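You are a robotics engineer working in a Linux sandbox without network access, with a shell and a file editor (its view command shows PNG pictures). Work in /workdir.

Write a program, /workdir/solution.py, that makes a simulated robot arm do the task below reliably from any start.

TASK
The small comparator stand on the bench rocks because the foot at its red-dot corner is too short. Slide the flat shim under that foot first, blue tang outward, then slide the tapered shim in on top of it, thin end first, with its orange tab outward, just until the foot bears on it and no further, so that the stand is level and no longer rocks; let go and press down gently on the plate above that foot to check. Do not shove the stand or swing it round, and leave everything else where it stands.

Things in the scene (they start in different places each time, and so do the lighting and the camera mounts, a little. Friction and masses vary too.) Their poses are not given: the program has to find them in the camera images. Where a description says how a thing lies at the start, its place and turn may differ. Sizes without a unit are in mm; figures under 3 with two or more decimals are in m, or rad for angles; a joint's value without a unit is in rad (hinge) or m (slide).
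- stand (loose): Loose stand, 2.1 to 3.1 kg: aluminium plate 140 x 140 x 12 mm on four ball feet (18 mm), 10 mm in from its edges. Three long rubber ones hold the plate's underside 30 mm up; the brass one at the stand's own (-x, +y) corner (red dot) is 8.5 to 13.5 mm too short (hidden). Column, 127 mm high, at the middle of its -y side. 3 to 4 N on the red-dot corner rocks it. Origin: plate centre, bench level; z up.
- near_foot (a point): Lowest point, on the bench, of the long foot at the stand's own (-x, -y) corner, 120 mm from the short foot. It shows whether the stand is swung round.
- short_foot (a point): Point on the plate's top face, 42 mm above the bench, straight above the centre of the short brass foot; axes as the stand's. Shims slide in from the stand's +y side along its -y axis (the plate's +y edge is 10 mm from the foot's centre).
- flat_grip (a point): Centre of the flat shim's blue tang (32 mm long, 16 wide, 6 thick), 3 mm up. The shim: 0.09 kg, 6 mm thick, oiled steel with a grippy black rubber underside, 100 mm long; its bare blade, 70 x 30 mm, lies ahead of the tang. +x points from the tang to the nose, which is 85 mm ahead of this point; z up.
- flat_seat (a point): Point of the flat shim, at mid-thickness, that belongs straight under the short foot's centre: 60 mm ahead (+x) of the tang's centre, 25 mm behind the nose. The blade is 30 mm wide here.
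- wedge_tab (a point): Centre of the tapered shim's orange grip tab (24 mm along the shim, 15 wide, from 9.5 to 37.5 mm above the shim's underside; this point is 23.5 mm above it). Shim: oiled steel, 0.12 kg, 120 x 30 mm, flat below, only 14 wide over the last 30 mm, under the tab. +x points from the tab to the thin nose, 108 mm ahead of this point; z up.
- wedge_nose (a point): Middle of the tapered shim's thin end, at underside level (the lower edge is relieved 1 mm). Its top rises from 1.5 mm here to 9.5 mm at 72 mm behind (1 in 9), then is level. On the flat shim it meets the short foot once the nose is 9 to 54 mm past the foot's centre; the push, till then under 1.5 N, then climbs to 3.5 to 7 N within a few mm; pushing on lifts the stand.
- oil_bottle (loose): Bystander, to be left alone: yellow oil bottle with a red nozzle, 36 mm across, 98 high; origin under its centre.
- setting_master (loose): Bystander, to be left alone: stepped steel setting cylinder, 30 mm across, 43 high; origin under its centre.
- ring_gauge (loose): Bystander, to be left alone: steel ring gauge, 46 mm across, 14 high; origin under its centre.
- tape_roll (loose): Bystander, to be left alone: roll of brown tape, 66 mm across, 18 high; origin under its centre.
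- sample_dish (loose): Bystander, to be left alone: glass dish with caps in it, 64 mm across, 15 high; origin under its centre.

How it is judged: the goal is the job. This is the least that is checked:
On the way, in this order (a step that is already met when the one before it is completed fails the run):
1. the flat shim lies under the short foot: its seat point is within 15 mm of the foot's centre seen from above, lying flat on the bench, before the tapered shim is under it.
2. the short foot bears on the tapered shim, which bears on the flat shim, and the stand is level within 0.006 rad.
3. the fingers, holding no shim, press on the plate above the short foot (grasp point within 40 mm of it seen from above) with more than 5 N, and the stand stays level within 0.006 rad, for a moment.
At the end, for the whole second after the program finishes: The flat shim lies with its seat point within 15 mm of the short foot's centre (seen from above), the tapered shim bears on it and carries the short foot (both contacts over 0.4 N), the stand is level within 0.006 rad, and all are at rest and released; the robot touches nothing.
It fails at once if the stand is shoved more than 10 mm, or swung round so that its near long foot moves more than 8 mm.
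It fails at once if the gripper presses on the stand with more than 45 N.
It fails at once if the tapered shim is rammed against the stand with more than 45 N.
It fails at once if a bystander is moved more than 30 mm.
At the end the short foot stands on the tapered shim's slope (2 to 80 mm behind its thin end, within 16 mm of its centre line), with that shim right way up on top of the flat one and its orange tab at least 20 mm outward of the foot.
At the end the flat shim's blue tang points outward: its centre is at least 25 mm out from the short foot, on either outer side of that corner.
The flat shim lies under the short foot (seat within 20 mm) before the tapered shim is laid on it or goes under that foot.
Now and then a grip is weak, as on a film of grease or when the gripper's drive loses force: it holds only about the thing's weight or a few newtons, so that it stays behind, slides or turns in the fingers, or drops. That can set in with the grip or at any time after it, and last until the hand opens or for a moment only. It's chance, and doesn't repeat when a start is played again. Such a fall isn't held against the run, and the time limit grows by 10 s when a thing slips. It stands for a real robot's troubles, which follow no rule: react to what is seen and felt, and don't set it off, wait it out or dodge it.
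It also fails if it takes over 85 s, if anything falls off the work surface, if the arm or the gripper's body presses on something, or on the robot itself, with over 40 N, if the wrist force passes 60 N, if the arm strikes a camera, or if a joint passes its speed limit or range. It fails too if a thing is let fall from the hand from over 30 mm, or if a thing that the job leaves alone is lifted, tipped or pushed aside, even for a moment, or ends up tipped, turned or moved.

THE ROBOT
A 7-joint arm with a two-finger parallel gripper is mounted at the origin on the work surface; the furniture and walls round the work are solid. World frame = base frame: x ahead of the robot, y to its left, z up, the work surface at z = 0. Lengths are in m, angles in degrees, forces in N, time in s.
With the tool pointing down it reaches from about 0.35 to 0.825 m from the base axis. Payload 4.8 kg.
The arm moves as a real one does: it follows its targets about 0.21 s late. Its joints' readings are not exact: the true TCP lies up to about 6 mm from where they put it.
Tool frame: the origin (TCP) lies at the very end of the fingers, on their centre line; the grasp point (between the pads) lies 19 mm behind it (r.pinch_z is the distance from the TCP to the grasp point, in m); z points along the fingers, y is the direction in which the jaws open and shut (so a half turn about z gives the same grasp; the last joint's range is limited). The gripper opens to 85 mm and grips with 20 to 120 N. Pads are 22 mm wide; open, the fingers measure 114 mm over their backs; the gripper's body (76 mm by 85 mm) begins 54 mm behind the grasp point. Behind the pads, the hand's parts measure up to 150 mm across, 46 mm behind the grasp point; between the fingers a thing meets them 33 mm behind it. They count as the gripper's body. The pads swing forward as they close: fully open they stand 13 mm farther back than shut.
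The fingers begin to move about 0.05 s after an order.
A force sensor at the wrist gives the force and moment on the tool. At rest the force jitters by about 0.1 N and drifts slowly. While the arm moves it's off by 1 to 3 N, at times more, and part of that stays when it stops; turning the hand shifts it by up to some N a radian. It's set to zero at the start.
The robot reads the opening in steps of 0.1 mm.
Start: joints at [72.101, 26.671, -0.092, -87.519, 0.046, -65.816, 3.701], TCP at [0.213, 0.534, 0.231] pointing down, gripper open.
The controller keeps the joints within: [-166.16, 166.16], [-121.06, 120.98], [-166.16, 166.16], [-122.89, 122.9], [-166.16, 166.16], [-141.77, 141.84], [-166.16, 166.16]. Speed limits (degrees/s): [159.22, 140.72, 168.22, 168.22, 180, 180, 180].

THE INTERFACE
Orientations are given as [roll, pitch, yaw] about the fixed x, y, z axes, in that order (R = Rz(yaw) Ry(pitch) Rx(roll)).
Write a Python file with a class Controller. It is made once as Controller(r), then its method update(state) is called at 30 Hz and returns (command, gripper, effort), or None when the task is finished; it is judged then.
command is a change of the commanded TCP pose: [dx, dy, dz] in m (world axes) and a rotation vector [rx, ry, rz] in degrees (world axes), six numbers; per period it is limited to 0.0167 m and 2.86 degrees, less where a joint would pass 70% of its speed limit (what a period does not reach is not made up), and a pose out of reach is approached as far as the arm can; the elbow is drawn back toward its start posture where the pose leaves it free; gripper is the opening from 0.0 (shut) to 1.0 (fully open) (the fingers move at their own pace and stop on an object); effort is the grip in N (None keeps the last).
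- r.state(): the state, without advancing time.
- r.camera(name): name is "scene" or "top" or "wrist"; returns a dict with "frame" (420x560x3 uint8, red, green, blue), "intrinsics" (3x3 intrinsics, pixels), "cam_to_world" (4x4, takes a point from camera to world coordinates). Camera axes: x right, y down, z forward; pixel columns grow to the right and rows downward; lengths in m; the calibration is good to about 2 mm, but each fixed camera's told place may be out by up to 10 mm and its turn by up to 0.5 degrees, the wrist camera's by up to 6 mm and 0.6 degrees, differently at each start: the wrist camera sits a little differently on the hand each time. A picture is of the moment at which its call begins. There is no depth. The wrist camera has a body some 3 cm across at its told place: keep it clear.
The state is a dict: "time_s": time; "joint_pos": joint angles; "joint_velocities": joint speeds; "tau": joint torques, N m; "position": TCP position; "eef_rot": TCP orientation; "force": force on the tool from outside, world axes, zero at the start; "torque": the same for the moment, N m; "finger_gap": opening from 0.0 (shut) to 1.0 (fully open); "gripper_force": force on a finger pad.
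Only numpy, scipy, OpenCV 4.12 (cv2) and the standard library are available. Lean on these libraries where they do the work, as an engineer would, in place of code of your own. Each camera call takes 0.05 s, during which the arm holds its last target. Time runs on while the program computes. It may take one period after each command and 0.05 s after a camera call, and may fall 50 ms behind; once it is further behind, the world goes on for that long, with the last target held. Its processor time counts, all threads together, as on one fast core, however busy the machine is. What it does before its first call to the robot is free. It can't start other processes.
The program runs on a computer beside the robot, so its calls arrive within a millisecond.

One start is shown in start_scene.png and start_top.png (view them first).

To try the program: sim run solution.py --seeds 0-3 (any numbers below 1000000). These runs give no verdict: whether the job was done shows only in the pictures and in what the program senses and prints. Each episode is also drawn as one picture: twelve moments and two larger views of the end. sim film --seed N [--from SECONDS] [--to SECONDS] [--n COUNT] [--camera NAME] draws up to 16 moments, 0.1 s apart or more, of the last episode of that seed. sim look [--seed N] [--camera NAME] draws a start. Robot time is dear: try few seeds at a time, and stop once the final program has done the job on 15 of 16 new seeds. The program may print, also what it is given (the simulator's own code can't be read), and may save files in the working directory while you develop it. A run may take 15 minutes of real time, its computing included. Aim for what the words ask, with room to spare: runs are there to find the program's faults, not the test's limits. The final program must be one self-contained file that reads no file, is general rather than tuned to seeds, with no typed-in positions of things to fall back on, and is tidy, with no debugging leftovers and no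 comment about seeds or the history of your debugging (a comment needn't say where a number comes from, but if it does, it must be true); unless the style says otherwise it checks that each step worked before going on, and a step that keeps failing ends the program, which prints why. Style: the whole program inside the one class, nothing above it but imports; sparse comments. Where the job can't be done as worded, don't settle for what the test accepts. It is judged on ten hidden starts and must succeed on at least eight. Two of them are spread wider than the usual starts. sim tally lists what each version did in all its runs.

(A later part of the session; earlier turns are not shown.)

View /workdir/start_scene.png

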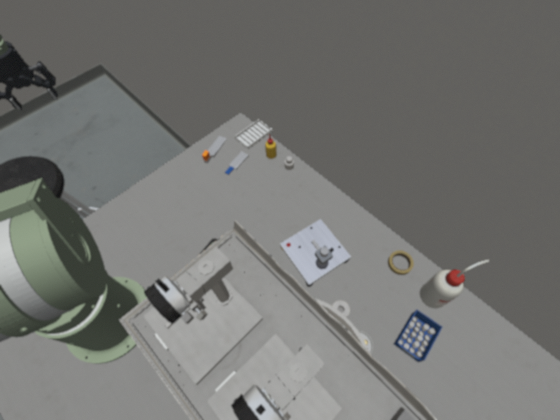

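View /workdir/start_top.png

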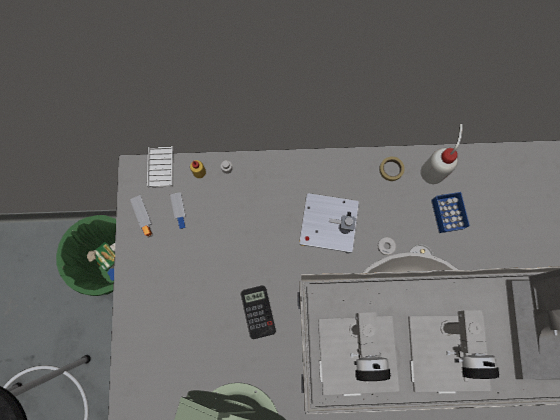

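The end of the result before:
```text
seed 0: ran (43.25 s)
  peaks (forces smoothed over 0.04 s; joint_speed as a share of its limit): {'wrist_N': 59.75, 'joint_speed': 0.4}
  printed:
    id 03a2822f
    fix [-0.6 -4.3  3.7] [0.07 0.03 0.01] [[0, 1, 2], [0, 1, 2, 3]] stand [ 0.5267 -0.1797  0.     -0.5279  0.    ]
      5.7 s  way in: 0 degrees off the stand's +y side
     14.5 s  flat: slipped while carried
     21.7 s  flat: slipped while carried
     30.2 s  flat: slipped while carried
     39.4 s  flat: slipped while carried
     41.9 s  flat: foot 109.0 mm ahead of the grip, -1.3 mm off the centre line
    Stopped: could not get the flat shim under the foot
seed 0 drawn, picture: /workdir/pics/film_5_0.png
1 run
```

```bash
cd /workdir; cat > show.py <<'E'
import pickle,numpy as np,cv2,sys
np.set_printoptions(suppress=True,linewidth=220)
D=pickle.load(open(f'd/{sys.argv[1]}.pkl','rb'))
if sys.argv[2]=='msgs':
    for m in D['msgs']: print(m)
    last=None
    for ph,c,s in D['log']:
        if ph!=last: print(round(s['time_s'],1),ph,end=' | '); last=ph
elif sys.argv[2]=='pics':
    P=[p for p in D['pics'] if float(sys.argv[3])<=p[0]<=float(sys.argv[4])][:12]; I=[]
    for p in P:
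        i=p[2]['rgb'][:,:,::-1].copy(); cv2.putText(i,'%.1f'%p[0],(5,20),0,.7,(0,255,255)); I.append(i)
    I+=[I[0]*0]*(-len(I)%3); cv2.imwrite('m.png',np.vstack([np.hstack(I[i:i+3]) for i in range(0,len(I),3)]))
else:
    L=[l for l in D['log'] if float(sys.argv[2])<=l[2]['time_s']<=float(sys.argv[3])]
    for ph,c,s in L[::int(sys.argv[4])]:
        u=np.array([np.cos(c[3]),np.sin(c[3]),0]); side=np.array([u[1],-u[0],0])
        print('%5.2f %-22s'%(s['time_s'],ph),(c[:3]*1e3).round(1),(s['position']*1e3).round(2),'push %.2f side %.2f fz %.2f m %.3f gap %.1f gf %.0f'%(-s['force']@u,s['force']@side,s['force'][2],s['torque']@side,s['finger_gap']*85,s['gripper_force']))
E
python3 show.py 03a2822f msgs; echo; python3 show.py 03a2822f 8 17 3;python3 show.py 03a2822f pics 0 22; python3 -c "
import pickle,numpy as np
D=pickle.load(open('d/03a2822f.pkl','rb'))
print([(round(s['time_s'],2),p,s['force'].round()) for p,c,s in D['log'] if np.linalg.norm(s['force'])>35][::3])"
```

View /workdir/m.png

```text
(12.6, 'flat', array([ 0., -1.,  0.,  2., 32.]), 59)
(12.9, 'flat', array([ 0., -1.,  0.,  2., 32.]), 59)
(13.2, 'flat', array([ 0., -1.,  0.,  2., 32.]), 59)
(13.5, 'flat', array([ 0., -1.,  0.,  2., 32.]), 59)
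(13.8, 'flat', array([ 0., -1.,  0.,  2., 32.]), 59)
(14.2, 'flat', array([ 0., -2.,  0.,  2., 32.]), 59)
(14.5, 'flat', array([ 0., -1.,  0., -6., 72.]), 59)
(21.7, 'flat', array([ 0., -1.,  0., -8., 80.]), 59)
(29.9, 'flat', array([ 0., -2.,  0., -6., 32.]), 58)
(30.2, 'flat', array([  0.,  -1.,   0., -14.,  72.]), 59)
(38.5, 'flat', array([  0.,  -1.,   0., -14.,  32.]), 59)
(38.8, 'flat', array([  0.,  -1.,   0., -14.,  32.]), 59)
(39.1, 'flat', array([  0.,  -2.,   0., -11.,  32.]), 59)
(39.4, 'flat', array([  0.,  -1.,   0., -22.,  72.]), 59)
0.1  | 0.1 survey/follow | 3.5 survey/hold | 3.9 survey/follow | 5.4 survey/hold | 5.8 place/inspect | 7.3 place/pick | 12.3 place/carry | 15.4 place/release | 15.6 place/inspect | 17.1 place/pick | 21.5 place/carry | 22.5 place/release | 22.7 place/inspect | 24.2 place/pick | 29.6 place/carry | 31.1 place/release | 31.3 place/inspect | 32.8 place/pick | 38.2 place/carry | 40.3 place/release | 40.5 place/inspect | 
 8.02 place/pick             [518.3  58.5  34.2] [513.32  57.93  36.4 ] push -4.94 side 5.20 fz -0.47 m 0.191 gap 31.0 gf 0
 8.12 place/pick             [518.3  58.5  31. ] [515.1   58.02  33.8 ] push -4.84 side 4.78 fz -0.25 m 0.180 gap 31.0 gf 0
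 8.22 place/pick             [518.3  58.5  25.7] [517.36  58.52  33.41] push -4.55 side 4.87 fz 0.23 m 0.152 gap 31.0 gf 0
 8.32 place/pick             [518.3  58.5  21.1] [520.21  59.36  32.56] push -4.75 side 5.03 fz 0.52 m 0.174 gap 31.0 gf 0
 8.42 place/pick             [518.3  58.5  17.6] [522.07  59.9   29.5 ] push -4.66 side 4.97 fz 0.42 m 0.160 gap 31.0 gf 0
 8.52 place/pick             [518.3  58.5  14.9] [522.6   59.94  24.63] push -4.78 side 4.73 fz -0.04 m 0.175 gap 31.0 gf 0
 8.62 place/pick             [518.3  58.5  12.8] [522.67  59.82  19.88] push -5.23 side 5.48 fz -0.24 m 0.188 gap 31.0 gf 0
 8.72 place/pick             [518.3  58.5  11.2] [521.23  59.44  16.02] push -5.05 side 5.09 fz 0.22 m 0.169 gap 31.0 gf 0
 8.82 place/pick             [518.3  58.5  10. ] [519.47  59.07  13.53] push -4.73 side 4.76 fz -0.44 m 0.162 gap 31.0 gf 0
 8.92 place/pick             [518.3  58.5   9. ] [519.11  59.02  12.34] push -4.78 side 4.92 fz 0.05 m 0.171 gap 31.0 gf 0
 9.02 place/pick             [518.3  58.5   8.3] [519.33  59.09  11.53] push -4.78 side 5.04 fz 0.14 m 0.156 gap 31.0 gf 0
 9.12 place/pick             [518.3  58.5   7.7] [519.23  59.09  10.54] push -4.66 side 5.26 fz 0.03 m 0.147 gap 31.0 gf 0
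 9.22 place/pick             [518.3  58.5   7.3] [518.89  59.01   9.45] push -4.71 side 5.29 fz 0.04 m 0.173 gap 31.0 gf 0
 9.32 place/pick             [518.3  58.5   6.9] [518.6   58.94   8.54] push -4.86 side 5.02 fz 0.08 m 0.160 gap 31.0 gf 0
 9.42 place/pick             [518.3  58.5   6.6] [518.49  58.91   7.95] push -4.93 side 5.00 fz 0.00 m 0.162 gap 31.0 gf 0
 9.52 place/pick             [518.3  58.5   6.3] [518.52  58.92   7.63] push -4.90 side 5.07 fz -0.07 m 0.170 gap 31.0 gf 0
 9.62 place/pick             [518.3  58.5   6. ] [518.55  58.92   7.37] push -5.00 side 5.09 fz 0.07 m 0.178 gap 31.0 gf 0
 9.72 place/pick             [518.3  58.5   5.7] [518.58  58.94   7.11] push -4.79 side 5.21 fz -0.08 m 0.163 gap 31.0 gf 0
 9.82 place/pick             [518.3  58.5   5.4] [518.61  58.95   6.87] push -4.97 side 5.16 fz -0.04 m 0.174 gap 31.0 gf 0
 9.92 place/pick             [518.3  58.5   5.1] [518.65  58.95   6.63] push -4.88 side 5.17 fz 0.10 m 0.176 gap 31.0 gf 0
10.02 place/pick             [518.3  58.5   4.8] [518.67  58.96   6.36] push -4.64 side 5.23 fz 0.12 m 0.168 gap 31.0 gf 0
10.12 place/pick             [518.3  58.5   4.5] [518.52  58.92   5.81] push -5.13 side 5.12 fz 0.08 m 0.172 gap 31.0 gf 0
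10.22 place/pick             [518.3  58.5   4.2] [518.36  58.88   5.28] push -4.83 side 5.11 fz 0.07 m 0.162 gap 31.0 gf 0
10.32 place/pick             [518.3  58.5   3.9] [518.33  58.87   4.94] push -4.95 side 5.29 fz 0.07 m 0.174 gap 31.0 gf 0
10.42 place/pick             [518.3  58.5   3.6] [518.4   58.89   4.75] push -4.92 side 5.11 fz 0.29 m 0.176 gap 31.0 gf 0
10.52 place/pick             [518.3  58.5   3.3] [518.48  58.91   4.56] push -4.98 side 4.99 fz 0.07 m 0.162 gap 31.0 gf 0
10.62 place/pick             [518.3  58.5   3. ] [518.56  58.93   4.38] push -4.98 side 5.06 fz 0.21 m 0.171 gap 31.0 gf 0
10.72 place/pick             [518.3  58.5   2.7] [518.63  58.95   4.2 ] push -5.01 side 5.09 fz 0.30 m 0.173 gap 31.0 gf 0
10.82 place/pick             [518.3  58.5   2.4] [518.67  58.96   3.96] push -4.90 side 5.12 fz 0.19 m 0.169 gap 31.0 gf 0
10.92 place/pick             [518.3  58.5   2.1] [518.52  58.92   3.42] push -5.08 side 5.00 fz 0.14 m 0.175 gap 31.0 gf 0
11.02 place/pick             [518.3  58.5   1.8] [518.36  58.88   2.9 ] push -5.04 side 5.02 fz -0.11 m 0.168 gap 31.0 gf 0
11.12 place/pick             [518.3  58.5   7.7] [518.35  58.87   2.62] push -3.52 side 4.24 fz 9.31 m -0.047 gap 31.0 gf 5
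11.22 place/pick             [518.3  58.5   7.7] [518.37  58.84   2.6 ] push -0.61 side 2.02 fz 12.38 m -0.619 gap 31.0 gf 6
11.32 place/pick             [518.3  58.5   4.9] [518.41  58.84   2.65] push 0.80 side 2.78 fz 5.51 m -0.878 gap 31.0 gf 3
11.42 place/pick             [518.3  58.5   4.9] [518.74  58.79   2.87] push -4.74 side 5.07 fz -0.23 m 0.168 gap 31.0 gf 0
11.52 place/pick             [518.3  58.5   4.9] [518.59  58.72   3.15] push -4.65 side 4.95 fz -0.35 m 0.153 gap 31.0 gf 0
11.62 place/pick             [518.3  58.5   4.9] [518.45  58.67   3.83] push -4.72 side 4.91 fz -0.10 m 0.178 gap 31.0 gf 0
11.72 place/pick             [518.3  58.5   4.9] [518.15  58.66   4.61] push -4.85 side 5.01 fz -0.10 m 0.162 gap 31.0 gf 0
11.82 place/pick             [518.3  58.5   4.9] [518.5   58.8    5.36] push -5.02 side 5.05 fz -0.32 m 0.178 gap 25.1 gf 0
11.92 place/pick             [518.3  58.5   4.9] [518.65  58.89   5.74] push -4.77 side 4.15 fz 12.30 m 0.091 gap 13.2 gf 59
12.02 place/pick             [518.3  58.5   4.9] [518.72  58.91   5.83] push -2.38 side 5.12 fz 4.71 m -0.388 gap 13.0 gf 59
12.12 place/pick             [518.3  58.5   4.9] [518.76  58.91   5.8 ] push -0.81 side 4.79 fz 8.13 m -0.696 gap 13.0 gf 59
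12.22 place/pick             [518.3  58.5   4.9] [518.8   58.91   5.77] push 1.49 side 4.45 fz 11.50 m -1.116 gap 13.0 gf 59
12.32 place/pick             [518.3  58.5   4.9] [518.78  58.91   5.75] push -0.20 side 4.12 fz 12.96 m -0.791 gap 13.0 gf 60
12.42 place/carry            [518.3  58.5   6.3] [518.79  58.91   5.75] push 0.82 side 4.11 fz 12.78 m -0.973 gap 13.0 gf 60
12.52 place/carry            [518.3  58.5  10.1] [518.71  58.92   6.04] push -5.40 side 4.75 fz -1.14 m 0.176 gap 13.0 gf 59
12.67 place/carry            [518.3  58.5  14.8] [517.65  58.82   8.81] push -4.68 side 5.07 fz -1.37 m 0.134 gap 13.0 gf 59
12.77 place/carry            [518.3  58.5  18.5] [517.77  58.94  12.17] push -4.93 side 4.75 fz -0.99 m 0.143 gap 13.0 gf 59
12.87 place/carry            [518.6  58.1  19.7] [517.78  59.08  15.77] push -4.94 side 5.03 fz -0.94 m 0.132 gap 13.0 gf 59
13.02 place/carry            [519.2  57.2  19.7] [517.42  59.29  19.15] push -5.60 side 4.86 fz -0.98 m 0.154 gap 13.0 gf 59
13.12 place/carry            [520.1  55.8  19.7] [516.56  57.08  19.68] push -5.16 side 4.01 fz -0.91 m 0.145 gap 13.0 gf 59
13.22 place/carry            [521.3  53.9  19.7] [516.96  53.95  21.06] push -5.42 side 4.98 fz -0.91 m 0.147 gap 13.0 gf 59
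13.37 place/carry            [522.8  51.6  19.7] [520.74  52.77  22.98] push -6.19 side 4.25 fz -0.93 m 0.178 gap 13.0 gf 59
13.47 place/carry            [524.6  48.8  19.7] [521.35  51.62  22.78] push -5.95 side 3.97 fz -0.82 m 0.169 gap 13.0 gf 59
13.62 place/carry            [526.6  45.8  19.7] [523.08  48.13  22.56] push -7.06 side 4.09 fz -1.57 m 0.224 gap 13.0 gf 59
13.72 place/carry            [528.8  42.4  19.7] [524.5   45.73  22.32] push -7.61 side 3.42 fz -1.25 m 0.245 gap 13.0 gf 59
13.82 place/carry            [531.1  38.7  19.7] [525.87  43.46  22.27] push -8.37 side 3.77 fz -1.11 m 0.255 gap 13.0 gf 59
13.97 place/carry            [533.6  34.9  19.7] [529.08  38.59  22.48] push -8.86 side 3.36 fz -0.17 m 0.291 gap 13.0 gf 59
14.07 place/carry            [536.2  30.9  19.7] [530.68  35.81  22.2 ] push -9.43 side 1.90 fz -0.61 m 0.301 gap 13.0 gf 59
14.17 place/carry            [538.8  26.9  19.7] [532.58  32.79  22.25] push -9.98 side 1.39 fz -0.36 m 0.335 gap 13.0 gf 59
14.32 place/carry            [541.4  22.9  19.7] [536.18  27.23  22.27] push -11.03 side 1.16 fz -0.66 m 0.355 gap 13.0 gf 59
14.42 place/carry            [543.9  18.9  19.7] [537.85  24.36  22.02] push -11.46 side 0.00 fz -1.11 m 0.360 gap 13.0 gf 59
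14.57 place/carry            [545.6  16.4  19.6] [541.44  18.98  22.28] push -12.35 side 0.28 fz -0.68 m 0.394 gap 13.0 gf 59
14.67 place/carry            [545.6  16.4  17.5] [543.47  15.72  21.75] push -12.23 side 0.55 fz -0.79 m 0.398 gap 13.0 gf 59
14.77 place/carry            [545.6  16.4  13.8] [543.73  15.14  20.48] push -12.00 side 0.78 fz -0.72 m 0.374 gap 13.0 gf 59
14.87 place/carry            [545.6  16.4  10.1] [543.48  16.15  19.48] push -12.60 side 1.32 fz -0.99 m 0.412 gap 13.0 gf 59
14.97 place/carry            [545.6  16.4   7.9] [546.09  19.15  16.77] push -11.73 side 1.22 fz -0.69 m 0.356 gap 13.0 gf 59
15.07 place/carry            [545.6  16.4   7.7] [548.62  19.28  13.73] push -12.04 side 1.31 fz -0.76 m 0.393 gap 13.0 gf 59
15.17 place/carry            [545.6  16.4   7.7] [549.65  18.32  11.32] push -11.99 side 1.32 fz -0.76 m 0.394 gap 13.0 gf 59
15.27 place/carry            [545.6  16.4   7.7] [547.43  17.1    8.87] push -12.31 side 1.17 fz -0.97 m 0.397 gap 13.0 gf 59
15.37 place/release          [545.6  16.4   7.7] [544.92  16.41   6.49] push -12.40 side 1.24 fz -1.30 m 0.393 gap 13.0 gf 59
15.47 place/release          [545.6  16.4   7.7] [544.02  16.27   5.34] push -12.27 side 1.32 fz -0.30 m 0.422 gap 23.8 gf 0
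15.57 place/inspect          [545.6  16.4   8. ] [544.51  16.42   6.04] push -12.46 side 1.07 fz -0.29 m 0.428 gap 31.0 gf 0
15.67 place/inspect          [545.6  16.4  12. ] [545.33  16.64   7.71] push -12.29 side 0.58 fz -0.49 m 0.430 gap 31.0 gf 0
15.77 place/inspect          [545.6  16.4  20. ] [546.07  16.66  10.1 ] push -12.15 side 0.95 fz -0.34 m 0.405 gap 31.0 gf 0
15.87 place/inspect          [545.6  16.4  30.4] [547.61  16.37  14.51] push -11.93 side 0.63 fz -0.60 m 0.426 gap 31.0 gf 0
15.97 place/inspect          [545.6  16.4  40.9] [546.5   16.44  22.01] push -11.85 side 1.05 fz -0.75 m 0.415 gap 31.0 gf 0
16.07 place/inspect          [545.6  16.4  49.5] [546.32  16.59  31.97] push -12.47 side 0.87 fz -0.15 m 0.418 gap 31.0 gf 0
16.17 place/inspect          [545.4  17.7  55.3] [546.38  16.82  42.3 ] push -12.42 side 1.21 fz -0.09 m 0.427 gap 31.0 gf 0
16.27 place/inspect          [544.7  21.7  58.8] [546.45  17.46  50.76] push -12.63 side 1.14 fz 0.29 m 0.425 gap 31.0 gf 0
16.37 place/inspect          [543.7  27.3  62.7] [546.32  18.67  56.31] push -12.67 side 1.49 fz 0.12 m 0.424 gap 31.0 gf 0
16.47 place/inspect          [542.7  32.8  66.6] [545.85  20.59  59.89] push -12.66 side 1.32 fz -0.03 m 0.459 gap 31.0 gf 0
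16.57 place/inspect          [542.   36.6  69.3] [545.08  25.52  63.04] push -12.18 side 1.01 fz -0.09 m 0.435 gap 31.0 gf 0
16.67 place/inspect          [541.8  37.7  70. ] [543.38  31.44  65.99] push -11.77 side 1.29 fz 0.06 m 0.408 gap 31.0 gf 0
16.77 place/inspect          [541.8  37.7  70. ] [542.64  35.68  68.73] push -11.94 side 1.38 fz -0.13 m 0.419 gap 31.0 gf 0
16.87 place/inspect          [541.8  37.7  70. ] [542.63  37.67  70.42] push -12.24 side 0.86 fz 0.01 m 0.418 gap 31.0 gf 0
16.97 place/inspect          [541.8  37.7  70. ] [542.3   39.37  70.75] push -12.66 side 1.28 fz -0.22 m 0.427 gap 31.0 gf 0
[(29.12, 'place/pick', array([20., -8., 41.])), (29.22, 'place/pick', array([ 22., -10.,  47.])), (37.73, 'place/pick', array([36., -9., 36.])), (37.83, 'place/pick', array([  8., -12.,  38.])), (38.0, 'place/pick', array([  8., -12.,  32.])), (38.17, 'place/pick', array([  8., -12.,  32.])), (38.27, 'place/carry', array([  8., -12.,  32.]))]
```

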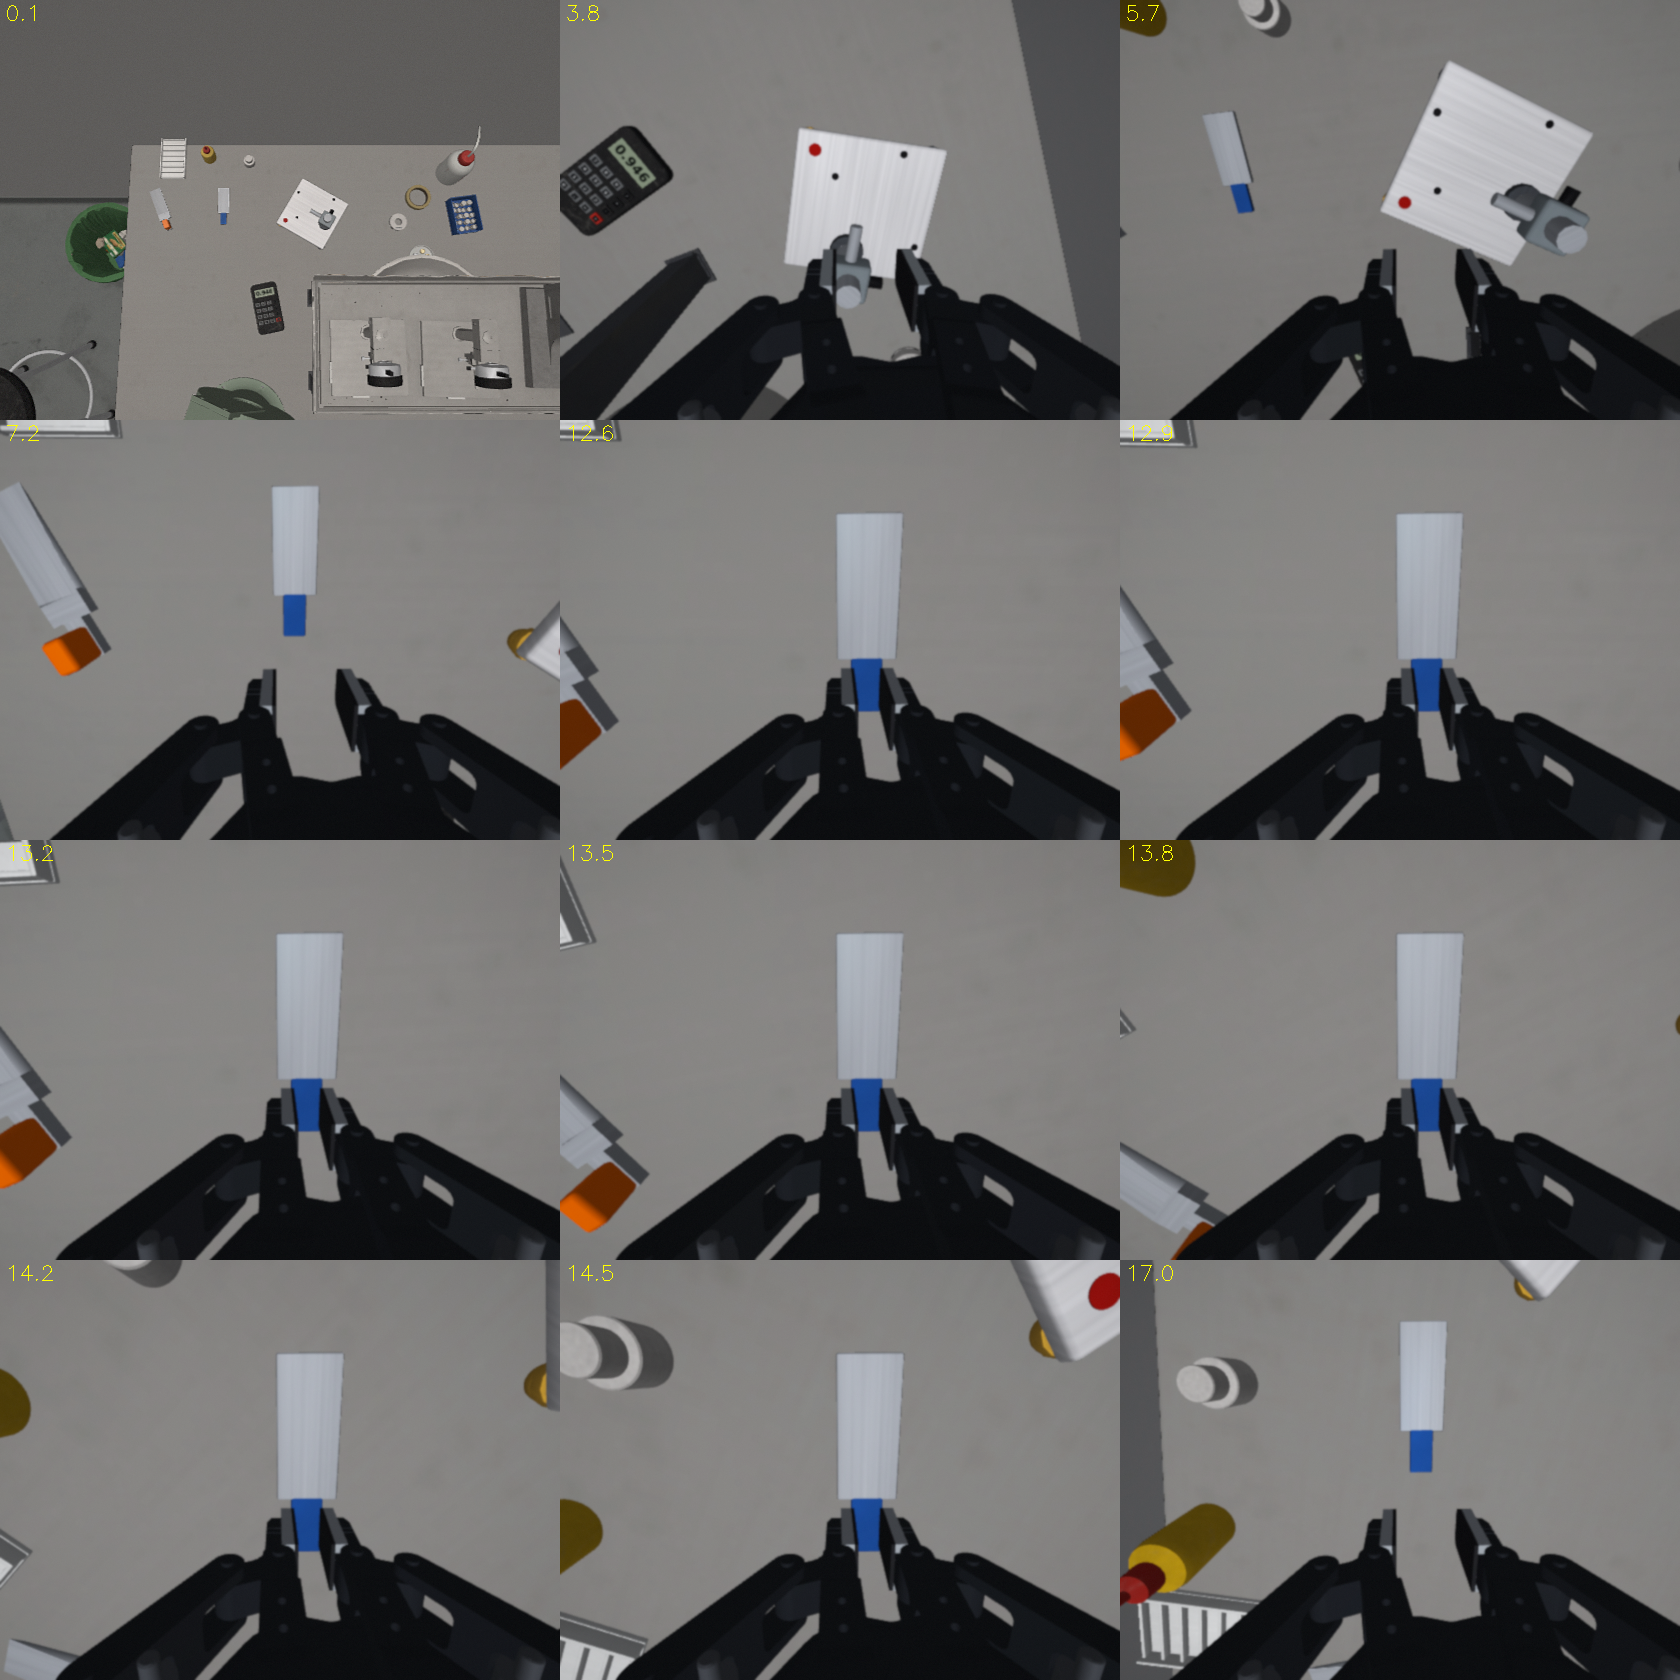

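```bash
cd /workdir; python3 show.py 03a2822f 27.6 29.9 2; python3 show.py 03a2822f 36.6 38.5 2; python3 -c "
import pickle,numpy as np,cv2
o=pickle.load(open('d/p0.pkl','rb'))
cv2.imwrite('m.png',np.hstack([cv2.resize(o[n]['frame'][:,:,::-1],None,fx=2,fy=2) for n in ('top','scene')]))"
```

View /workdir/m.png

View /workdir/pics/film_5_0.png

```text
27.62 place/pick             [542.1  16.8   7.9] [542.35  17.15   2.87] push -11.07 side 1.83 fz 10.58 m 0.225 gap 31.0 gf 5
27.68 place/pick             [542.1  16.8   7.9] [542.35  17.15   2.87] push -11.17 side 1.78 fz 10.53 m 0.212 gap 31.0 gf 5
27.75 place/pick             [542.1  16.8   5.1] [542.35  17.15   2.87] push -11.23 side 1.86 fz 10.36 m 0.228 gap 31.0 gf 5
27.82 place/pick             [542.1  16.8   5.1] [542.35  17.15   2.9 ] push -11.38 side 2.17 fz 7.30 m 0.268 gap 31.0 gf 4
27.88 place/pick             [542.1  16.8   5.1] [542.35  17.15   2.9 ] push -11.34 side 2.27 fz 7.13 m 0.260 gap 31.0 gf 4
27.95 place/pick             [542.1  16.8   5.1] [542.35  17.15   2.9 ] push -11.49 side 2.20 fz 7.35 m 0.267 gap 31.0 gf 4
28.02 place/pick             [542.1  16.8   5.1] [542.35  17.15   2.9 ] push -11.28 side 2.28 fz 7.16 m 0.261 gap 31.0 gf 4
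28.08 place/pick             [542.1  16.8   5.1] [542.35  17.15   2.9 ] push -11.40 side 2.09 fz 7.19 m 0.267 gap 31.0 gf 4
28.15 place/pick             [542.1  16.8   5.1] [542.35  17.15   2.9 ] push -11.45 side 2.19 fz 7.08 m 0.266 gap 31.0 gf 4
28.22 place/pick             [542.1  16.8   5.1] [542.35  17.15   2.9 ] push -11.29 side 2.31 fz 7.26 m 0.265 gap 31.0 gf 4
28.28 place/pick             [542.1  16.8   5.1] [542.36  17.15   2.9 ] push -11.29 side 2.36 fz 7.34 m 0.260 gap 31.0 gf 4
28.35 place/pick             [542.1  16.8   5.1] [542.35  17.15   2.9 ] push -11.45 side 2.33 fz 7.20 m 0.263 gap 31.0 gf 4
28.42 place/pick             [542.1  16.8   5.1] [542.35  17.15   2.9 ] push -11.23 side 2.36 fz 7.36 m 0.250 gap 31.0 gf 4
28.48 place/pick             [542.1  16.8   5.1] [542.35  17.15   2.9 ] push -11.39 side 2.24 fz 7.32 m 0.267 gap 31.0 gf 4
28.55 place/pick             [542.1  16.8   5.1] [542.35  17.15   2.9 ] push -11.32 side 2.16 fz 7.13 m 0.256 gap 31.0 gf 4
28.62 place/pick             [542.1  16.8   5.1] [542.36  17.15   2.9 ] push -11.31 side 2.26 fz 7.24 m 0.270 gap 31.0 gf 4
28.68 place/pick             [542.1  16.8   5.1] [542.36  17.15   2.9 ] push -11.34 side 2.32 fz 7.19 m 0.258 gap 31.0 gf 4
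28.75 place/pick             [542.1  16.8   5.1] [542.35  17.15   2.9 ] push -11.38 side 2.35 fz 7.14 m 0.262 gap 31.0 gf 4
28.82 place/pick             [542.1  16.8   5.1] [542.35  17.15   2.9 ] push -11.45 side 2.22 fz 7.15 m 0.257 gap 31.0 gf 4
28.88 place/pick             [542.1  16.8   5.1] [542.36  17.15   2.9 ] push -11.46 side 2.18 fz 7.28 m 0.256 gap 31.0 gf 4
28.95 place/pick             [542.1  16.8   5.1] [542.35  17.15   2.9 ] push -11.36 side 2.17 fz 7.18 m 0.260 gap 31.0 gf 4
29.02 place/pick             [542.1  16.8   5.1] [542.35  17.15   2.9 ] push -11.33 side 2.14 fz 7.40 m 0.269 gap 31.0 gf 4
29.08 place/pick             [542.1  16.8   5.1] [542.67  17.2    2.99] push -10.96 side -12.18 fz 12.04 m 0.137 gap 29.7 gf 6
29.15 place/pick             [542.1  16.8   5.1] [543.03  17.19   3.23] push -8.48 side -9.71 fz 61.23 m -0.401 gap 20.6 gf 31
29.22 place/pick             [542.1  16.8   5.1] [543.68  17.24   3.58] push -14.23 side -19.49 fz 47.00 m 0.809 gap 13.7 gf 75
29.28 place/pick             [542.1  16.8   5.1] [543.7   17.26   3.72] push -14.20 side -18.18 fz 24.11 m 0.773 gap 13.6 gf 63
29.35 place/pick             [542.1  16.8   5.1] [543.7   17.26   3.72] push -14.06 side -18.33 fz 24.87 m 0.789 gap 13.6 gf 63
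29.42 place/pick             [542.1  16.8   5.1] [543.7   17.26   3.72] push -14.16 side -18.34 fz 24.70 m 0.792 gap 13.6 gf 63
29.48 place/pick             [542.1  16.8   5.1] [543.7   17.26   3.72] push -14.15 side -18.29 fz 24.75 m 0.791 gap 13.6 gf 63
29.55 place/pick             [542.1  16.8   5.1] [543.7   17.26   3.72] push -14.14 side -18.23 fz 24.60 m 0.782 gap 13.6 gf 63
29.62 place/pick             [542.1  16.8   5.1] [543.7   17.26   3.72] push -14.11 side -18.14 fz 24.64 m 0.790 gap 13.6 gf 63
29.68 place/carry            [542.1  16.8   5.7] [543.7   17.26   3.72] push -14.12 side -18.27 fz 24.62 m 0.791 gap 13.6 gf 63
29.75 place/carry            [542.1  16.8   7.4] [543.7   17.26   3.72] push -14.07 side -18.37 fz 24.63 m 0.793 gap 13.6 gf 63
29.82 place/carry            [542.1  16.8   9.9] [543.7   17.27   3.73] push -13.48 side -18.03 fz 23.06 m 0.692 gap 13.6 gf 62
29.88 place/carry            [542.1  16.8  12.6] [543.45  17.26   3.88] push -12.60 side -3.61 fz 3.33 m 0.481 gap 13.5 gf 58
36.60 place/pick             [543.2  14.4   5.1] [543.5   14.74   2.92] push -11.37 side 1.99 fz 7.09 m 0.225 gap 31.0 gf 3
36.67 place/pick             [543.2  14.4   5.1] [543.5   14.74   2.91] push -11.39 side 2.07 fz 6.99 m 0.239 gap 31.0 gf 3
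36.73 place/pick             [543.2  14.4   5.1] [543.5   14.74   2.91] push -11.24 side 2.05 fz 7.07 m 0.212 gap 31.0 gf 3
36.80 place/pick             [543.2  14.4   5.1] [543.5   14.74   2.92] push -11.35 side 2.05 fz 7.14 m 0.232 gap 31.0 gf 3
36.87 place/pick             [543.2  14.4   5.1] [543.5   14.74   2.91] push -11.42 side 2.16 fz 7.04 m 0.220 gap 31.0 gf 3
36.93 place/pick             [543.2  14.4   5.1] [543.5   14.74   2.92] push -11.21 side 2.06 fz 6.93 m 0.218 gap 31.0 gf 3
37.00 place/pick             [543.2  14.4   5.1] [543.5   14.74   2.91] push -11.33 side 2.01 fz 7.20 m 0.229 gap 31.0 gf 3
37.07 place/pick             [543.2  14.4   5.1] [543.5   14.74   2.92] push -11.38 side 1.98 fz 7.15 m 0.218 gap 31.0 gf 3
37.13 place/pick             [543.2  14.4   5.1] [543.5   14.74   2.92] push -11.40 side 2.04 fz 6.99 m 0.228 gap 31.0 gf 3
37.20 place/pick             [543.2  14.4   5.1] [543.5   14.74   2.92] push -11.50 side 2.06 fz 7.03 m 0.221 gap 31.0 gf 3
37.27 place/pick             [543.2  14.4   5.1] [543.5   14.74   2.92] push -11.41 side 2.03 fz 7.13 m 0.217 gap 31.0 gf 3
37.33 place/pick             [543.2  14.4   5.1] [543.5   14.74   2.91] push -11.35 side 2.13 fz 7.08 m 0.230 gap 31.0 gf 3
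37.40 place/pick             [543.2  14.4   5.1] [543.51  14.75   2.92] push -11.05 side 2.00 fz 7.20 m 0.165 gap 31.0 gf 3
37.47 place/pick             [543.2  14.4   5.1] [543.5   14.75   2.92] push -10.86 side 2.00 fz 7.20 m 0.154 gap 31.0 gf 3
37.53 place/pick             [543.2  14.4   5.1] [543.5   14.75   2.91] push -11.06 side 2.04 fz 7.22 m 0.159 gap 31.0 gf 3
37.60 place/pick             [543.2  14.4   5.1] [543.5   14.75   2.92] push -11.00 side 2.14 fz 7.03 m 0.149 gap 31.0 gf 3
37.67 place/pick             [543.2  14.4   5.1] [543.82  14.77   3.  ] push -11.27 side -12.44 fz 11.67 m 0.140 gap 29.7 gf 6
37.73 place/pick             [543.2  14.4   5.1] [544.8   14.84   3.35] push -12.18 side -35.33 fz 36.33 m 0.428 gap 20.6 gf 17
37.80 place/pick             [543.2  14.4   5.1] [544.79  14.79   3.53] push -9.75 side -9.31 fz 61.74 m -0.083 gap 13.6 gf 93
37.87 place/pick             [543.2  14.4   5.1] [544.81  14.81   3.69] push -12.58 side -6.46 fz 31.43 m 0.487 gap 13.5 gf 78
37.93 place/pick             [543.2  14.4   5.1] [544.82  14.81   3.69] push -12.53 side -6.55 fz 31.99 m 0.464 gap 13.5 gf 79
38.00 place/pick             [543.2  14.4   5.1] [544.81  14.81   3.69] push -12.57 side -6.68 fz 32.07 m 0.482 gap 13.5 gf 79
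38.07 place/pick             [543.2  14.4   5.1] [544.82  14.81   3.69] push -12.46 side -6.53 fz 32.03 m 0.478 gap 13.5 gf 79
38.13 place/pick             [543.2  14.4   5.1] [544.82  14.81   3.69] push -12.54 side -6.52 fz 32.08 m 0.471 gap 13.5 gf 79
38.20 place/pick             [543.2  14.4   5.1] [544.81  14.81   3.69] push -12.59 side -6.63 fz 32.18 m 0.480 gap 13.5 gf 79
38.27 place/carry            [543.2  14.4   5.7] [544.81  14.81   3.69] push -12.58 side -6.66 fz 32.04 m 0.475 gap 13.5 gf 79
38.33 place/carry            [543.2  14.4   7.4] [544.81  14.81   3.69] push -12.56 side -6.75 fz 31.91 m 0.472 gap 13.5 gf 79
38.40 place/carry            [543.2  14.4   9.9] [544.81  14.81   3.7 ] push -12.83 side -6.58 fz 30.07 m 0.519 gap 13.5 gf 78
38.47 place/carry            [543.2  14.4  12.6] [544.58  14.82   3.9 ] push -13.70 side -4.55 fz 3.40 m 0.635 gap 13.5 gf 59
```

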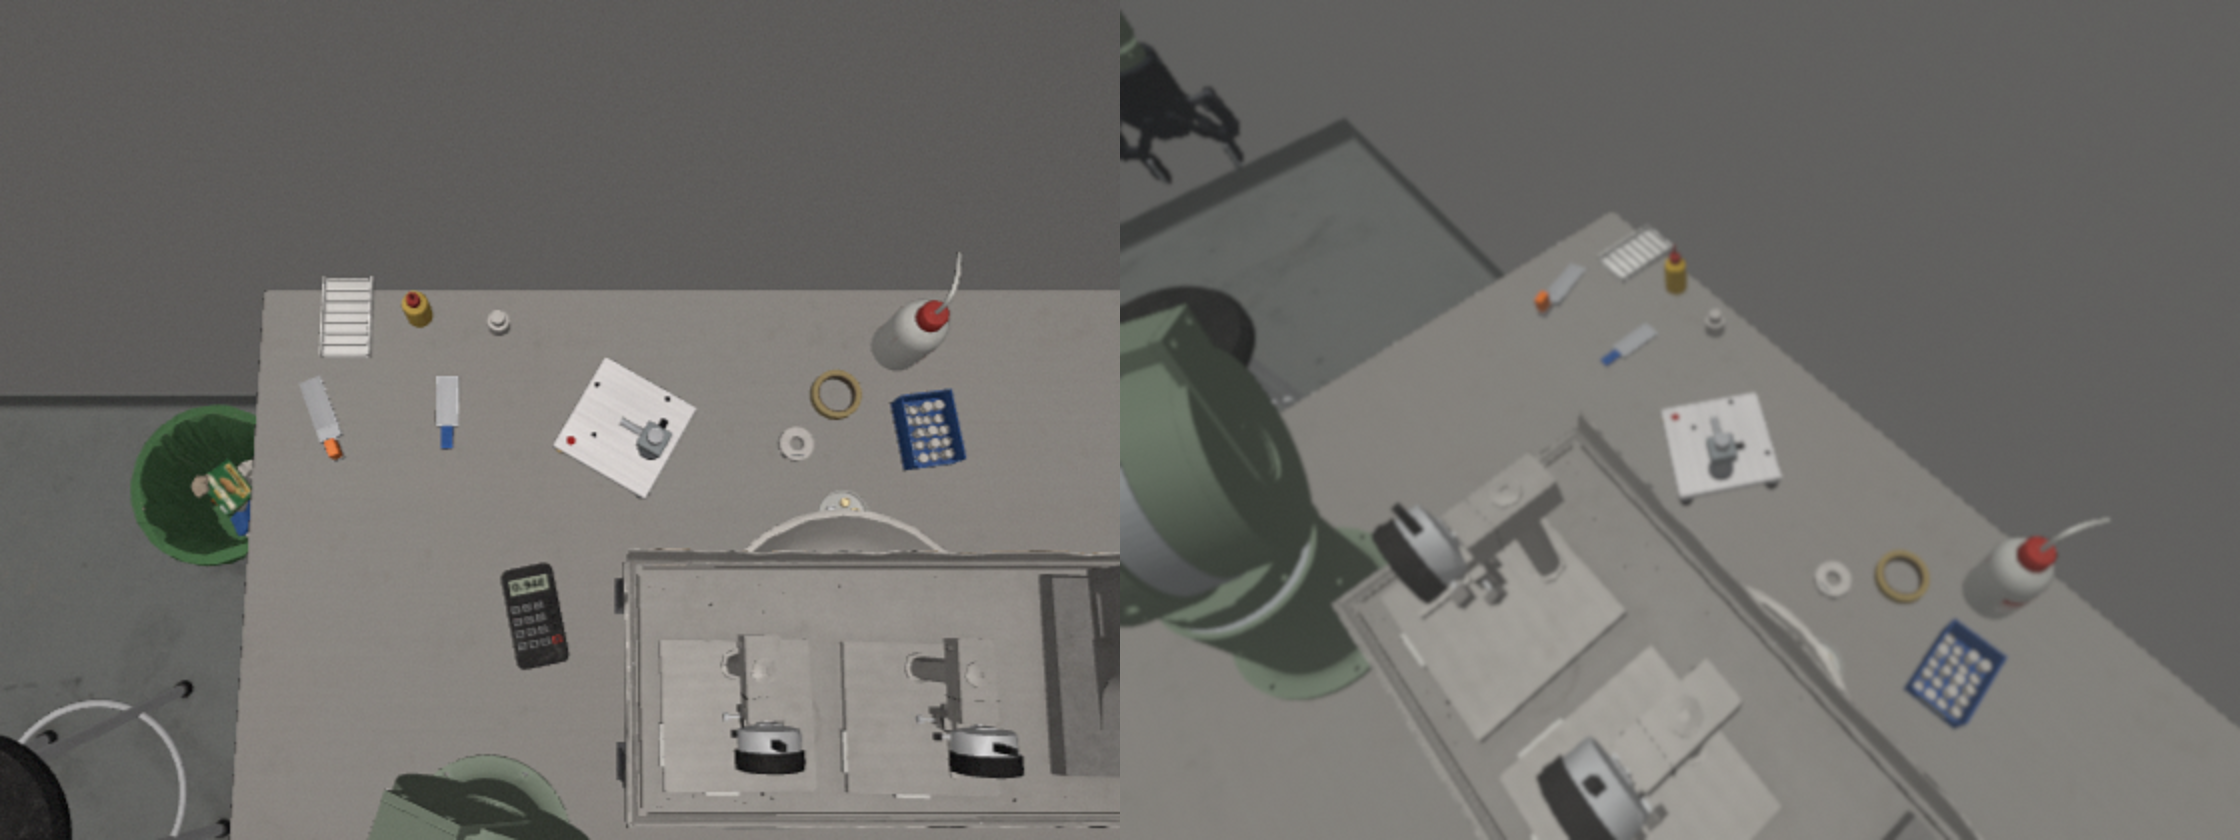

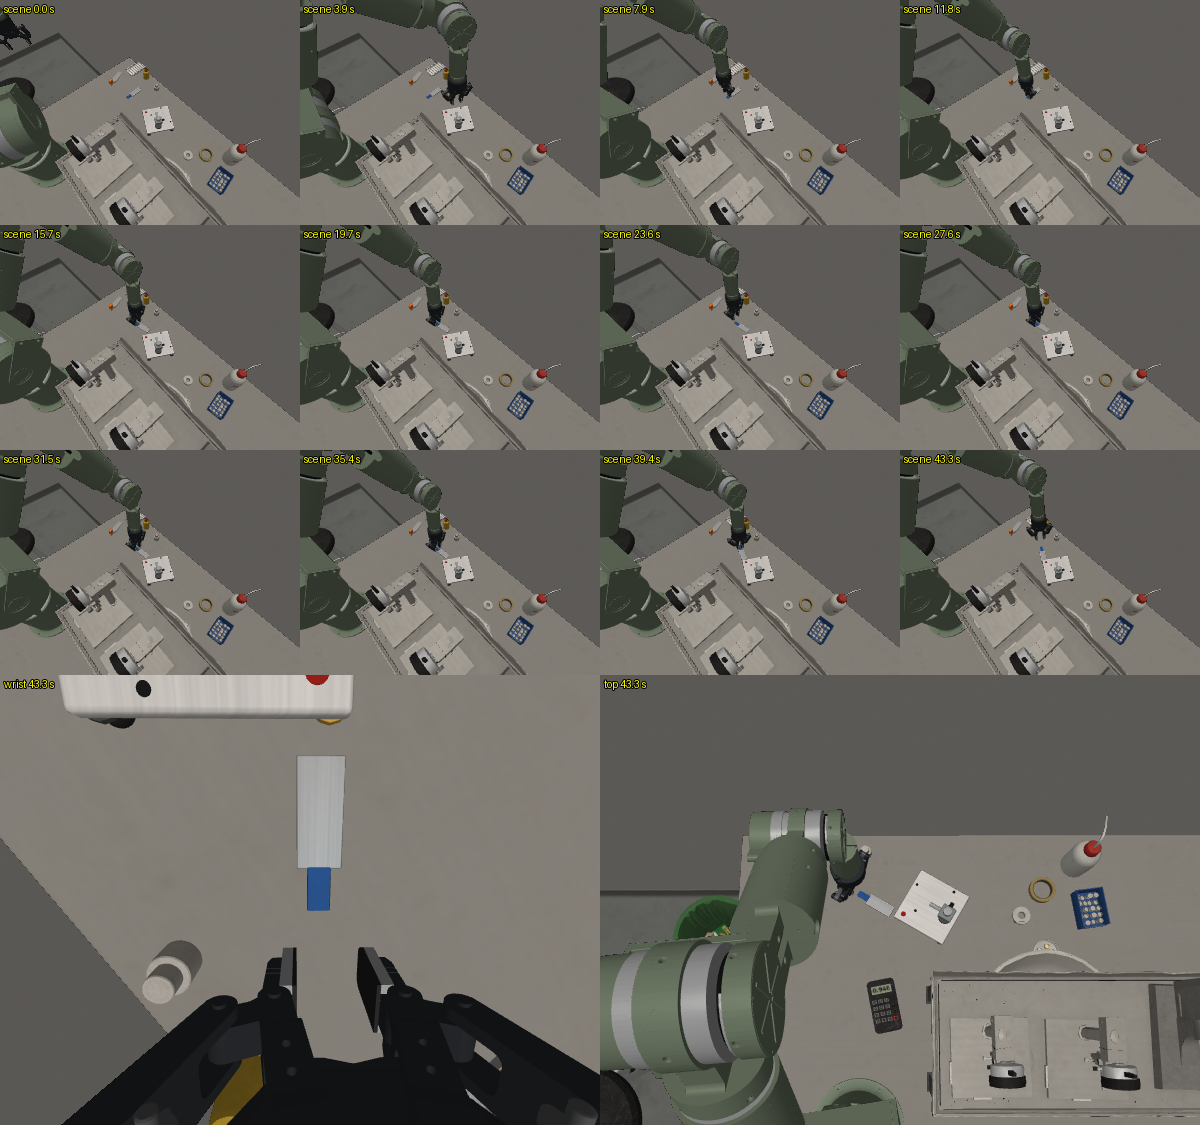

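```bash
cd /workdir; mkdir -p tops; cat > probe2.py <<'E'
import pickle,glob,numpy as np,cv2
class Controller:
    def __init__(s,r):
        c=r.camera('top'); pickle.dump(c,open('tops/%d.pkl'%int(np.abs(c['cam_to_world']).sum()*1e7),'wb'))
    def update(s,st): return None
E
sim run probe2.py --seeds 6,7,12,18,23,24,26,31,32,34,42,51,52,56,58,61,62,63,65,72,73,78,83,86,90,100,102,104,109,111,113,114,115,117,123 | tail -3; ls tops | wc -l
python3 - <<'E'
import pickle,glob,cv2,numpy as np,os
files=[(int(f.split('/')[1][:-4]),f) for f in glob.glob('looks/*.png')]+[(int(f.split('_')[1][:-4])-3,f) for f in glob.glob('pics/look_*.png')]
I={s:cv2.imread(f)[:,:,::-1].astype(float) for s,f in files}
for f in glob.glob('tops/*.pkl'):
    c=pickle.load(open(f,'rb')); e={s:np.abs(i-c['frame']).mean() for s,i in I.items()}; s=min(e,key=e.get); os.rename(f,f'tops/s{s}.pkl'); print(s,round(e[s],1),end='; ')
o=pickle.load(open('d/p0.pkl','rb'))
def tri(a,b):
    P=[o[n]['intrinsics']@np.linalg.inv(o[n]['cam_to_world'])[:3] for n in('top','scene')]
    x=cv2.triangulatePoints(*P,np.array(a,float)/2,(np.array(b,float)-[1120,0])/2); return (x[:3]/x[3]).ravel().round(3)
print(tri((628,552),(1581,417)),tri((322,356),(1602,262)),tri((322,278),(1660,229)),tri((571,440),(1675,417)))
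E
```

```text
seed 123: ran (1.35 s)
  peaks (forces smoothed over 0.04 s; joint_speed as a share of its limit): {'wrist_N': 0.05, 'joint_speed': 0.0}
35 run
35
26 0.0; 12 0.0; 117 0.0; 23 0.0; 56 0.0; 18 0.0; 6 0.0; 58 0.0; 65 0.0; 111 0.0; 31 0.0; 86 0.0; 78 0.0; 114 0.0; 52 0.0; 113 0.0; 104 0.0; 51 0.0; 123 0.0; 61 0.0; 24 0.0; 115 0.0; 34 0.0; 109 0.0; 42 0.0; 62 0.0; 73 0.0; 72 0.0; 63 0.0; 83 0.0; 7 0.0; 102 0.0; 90 0.0; 32 0.0; 100 0.0; [ 0.345 -0.163  0.292] [ 0.635  0.232 -0.   ] [ 0.758  0.238 -0.015] [ 0.507 -0.108  0.041]
```

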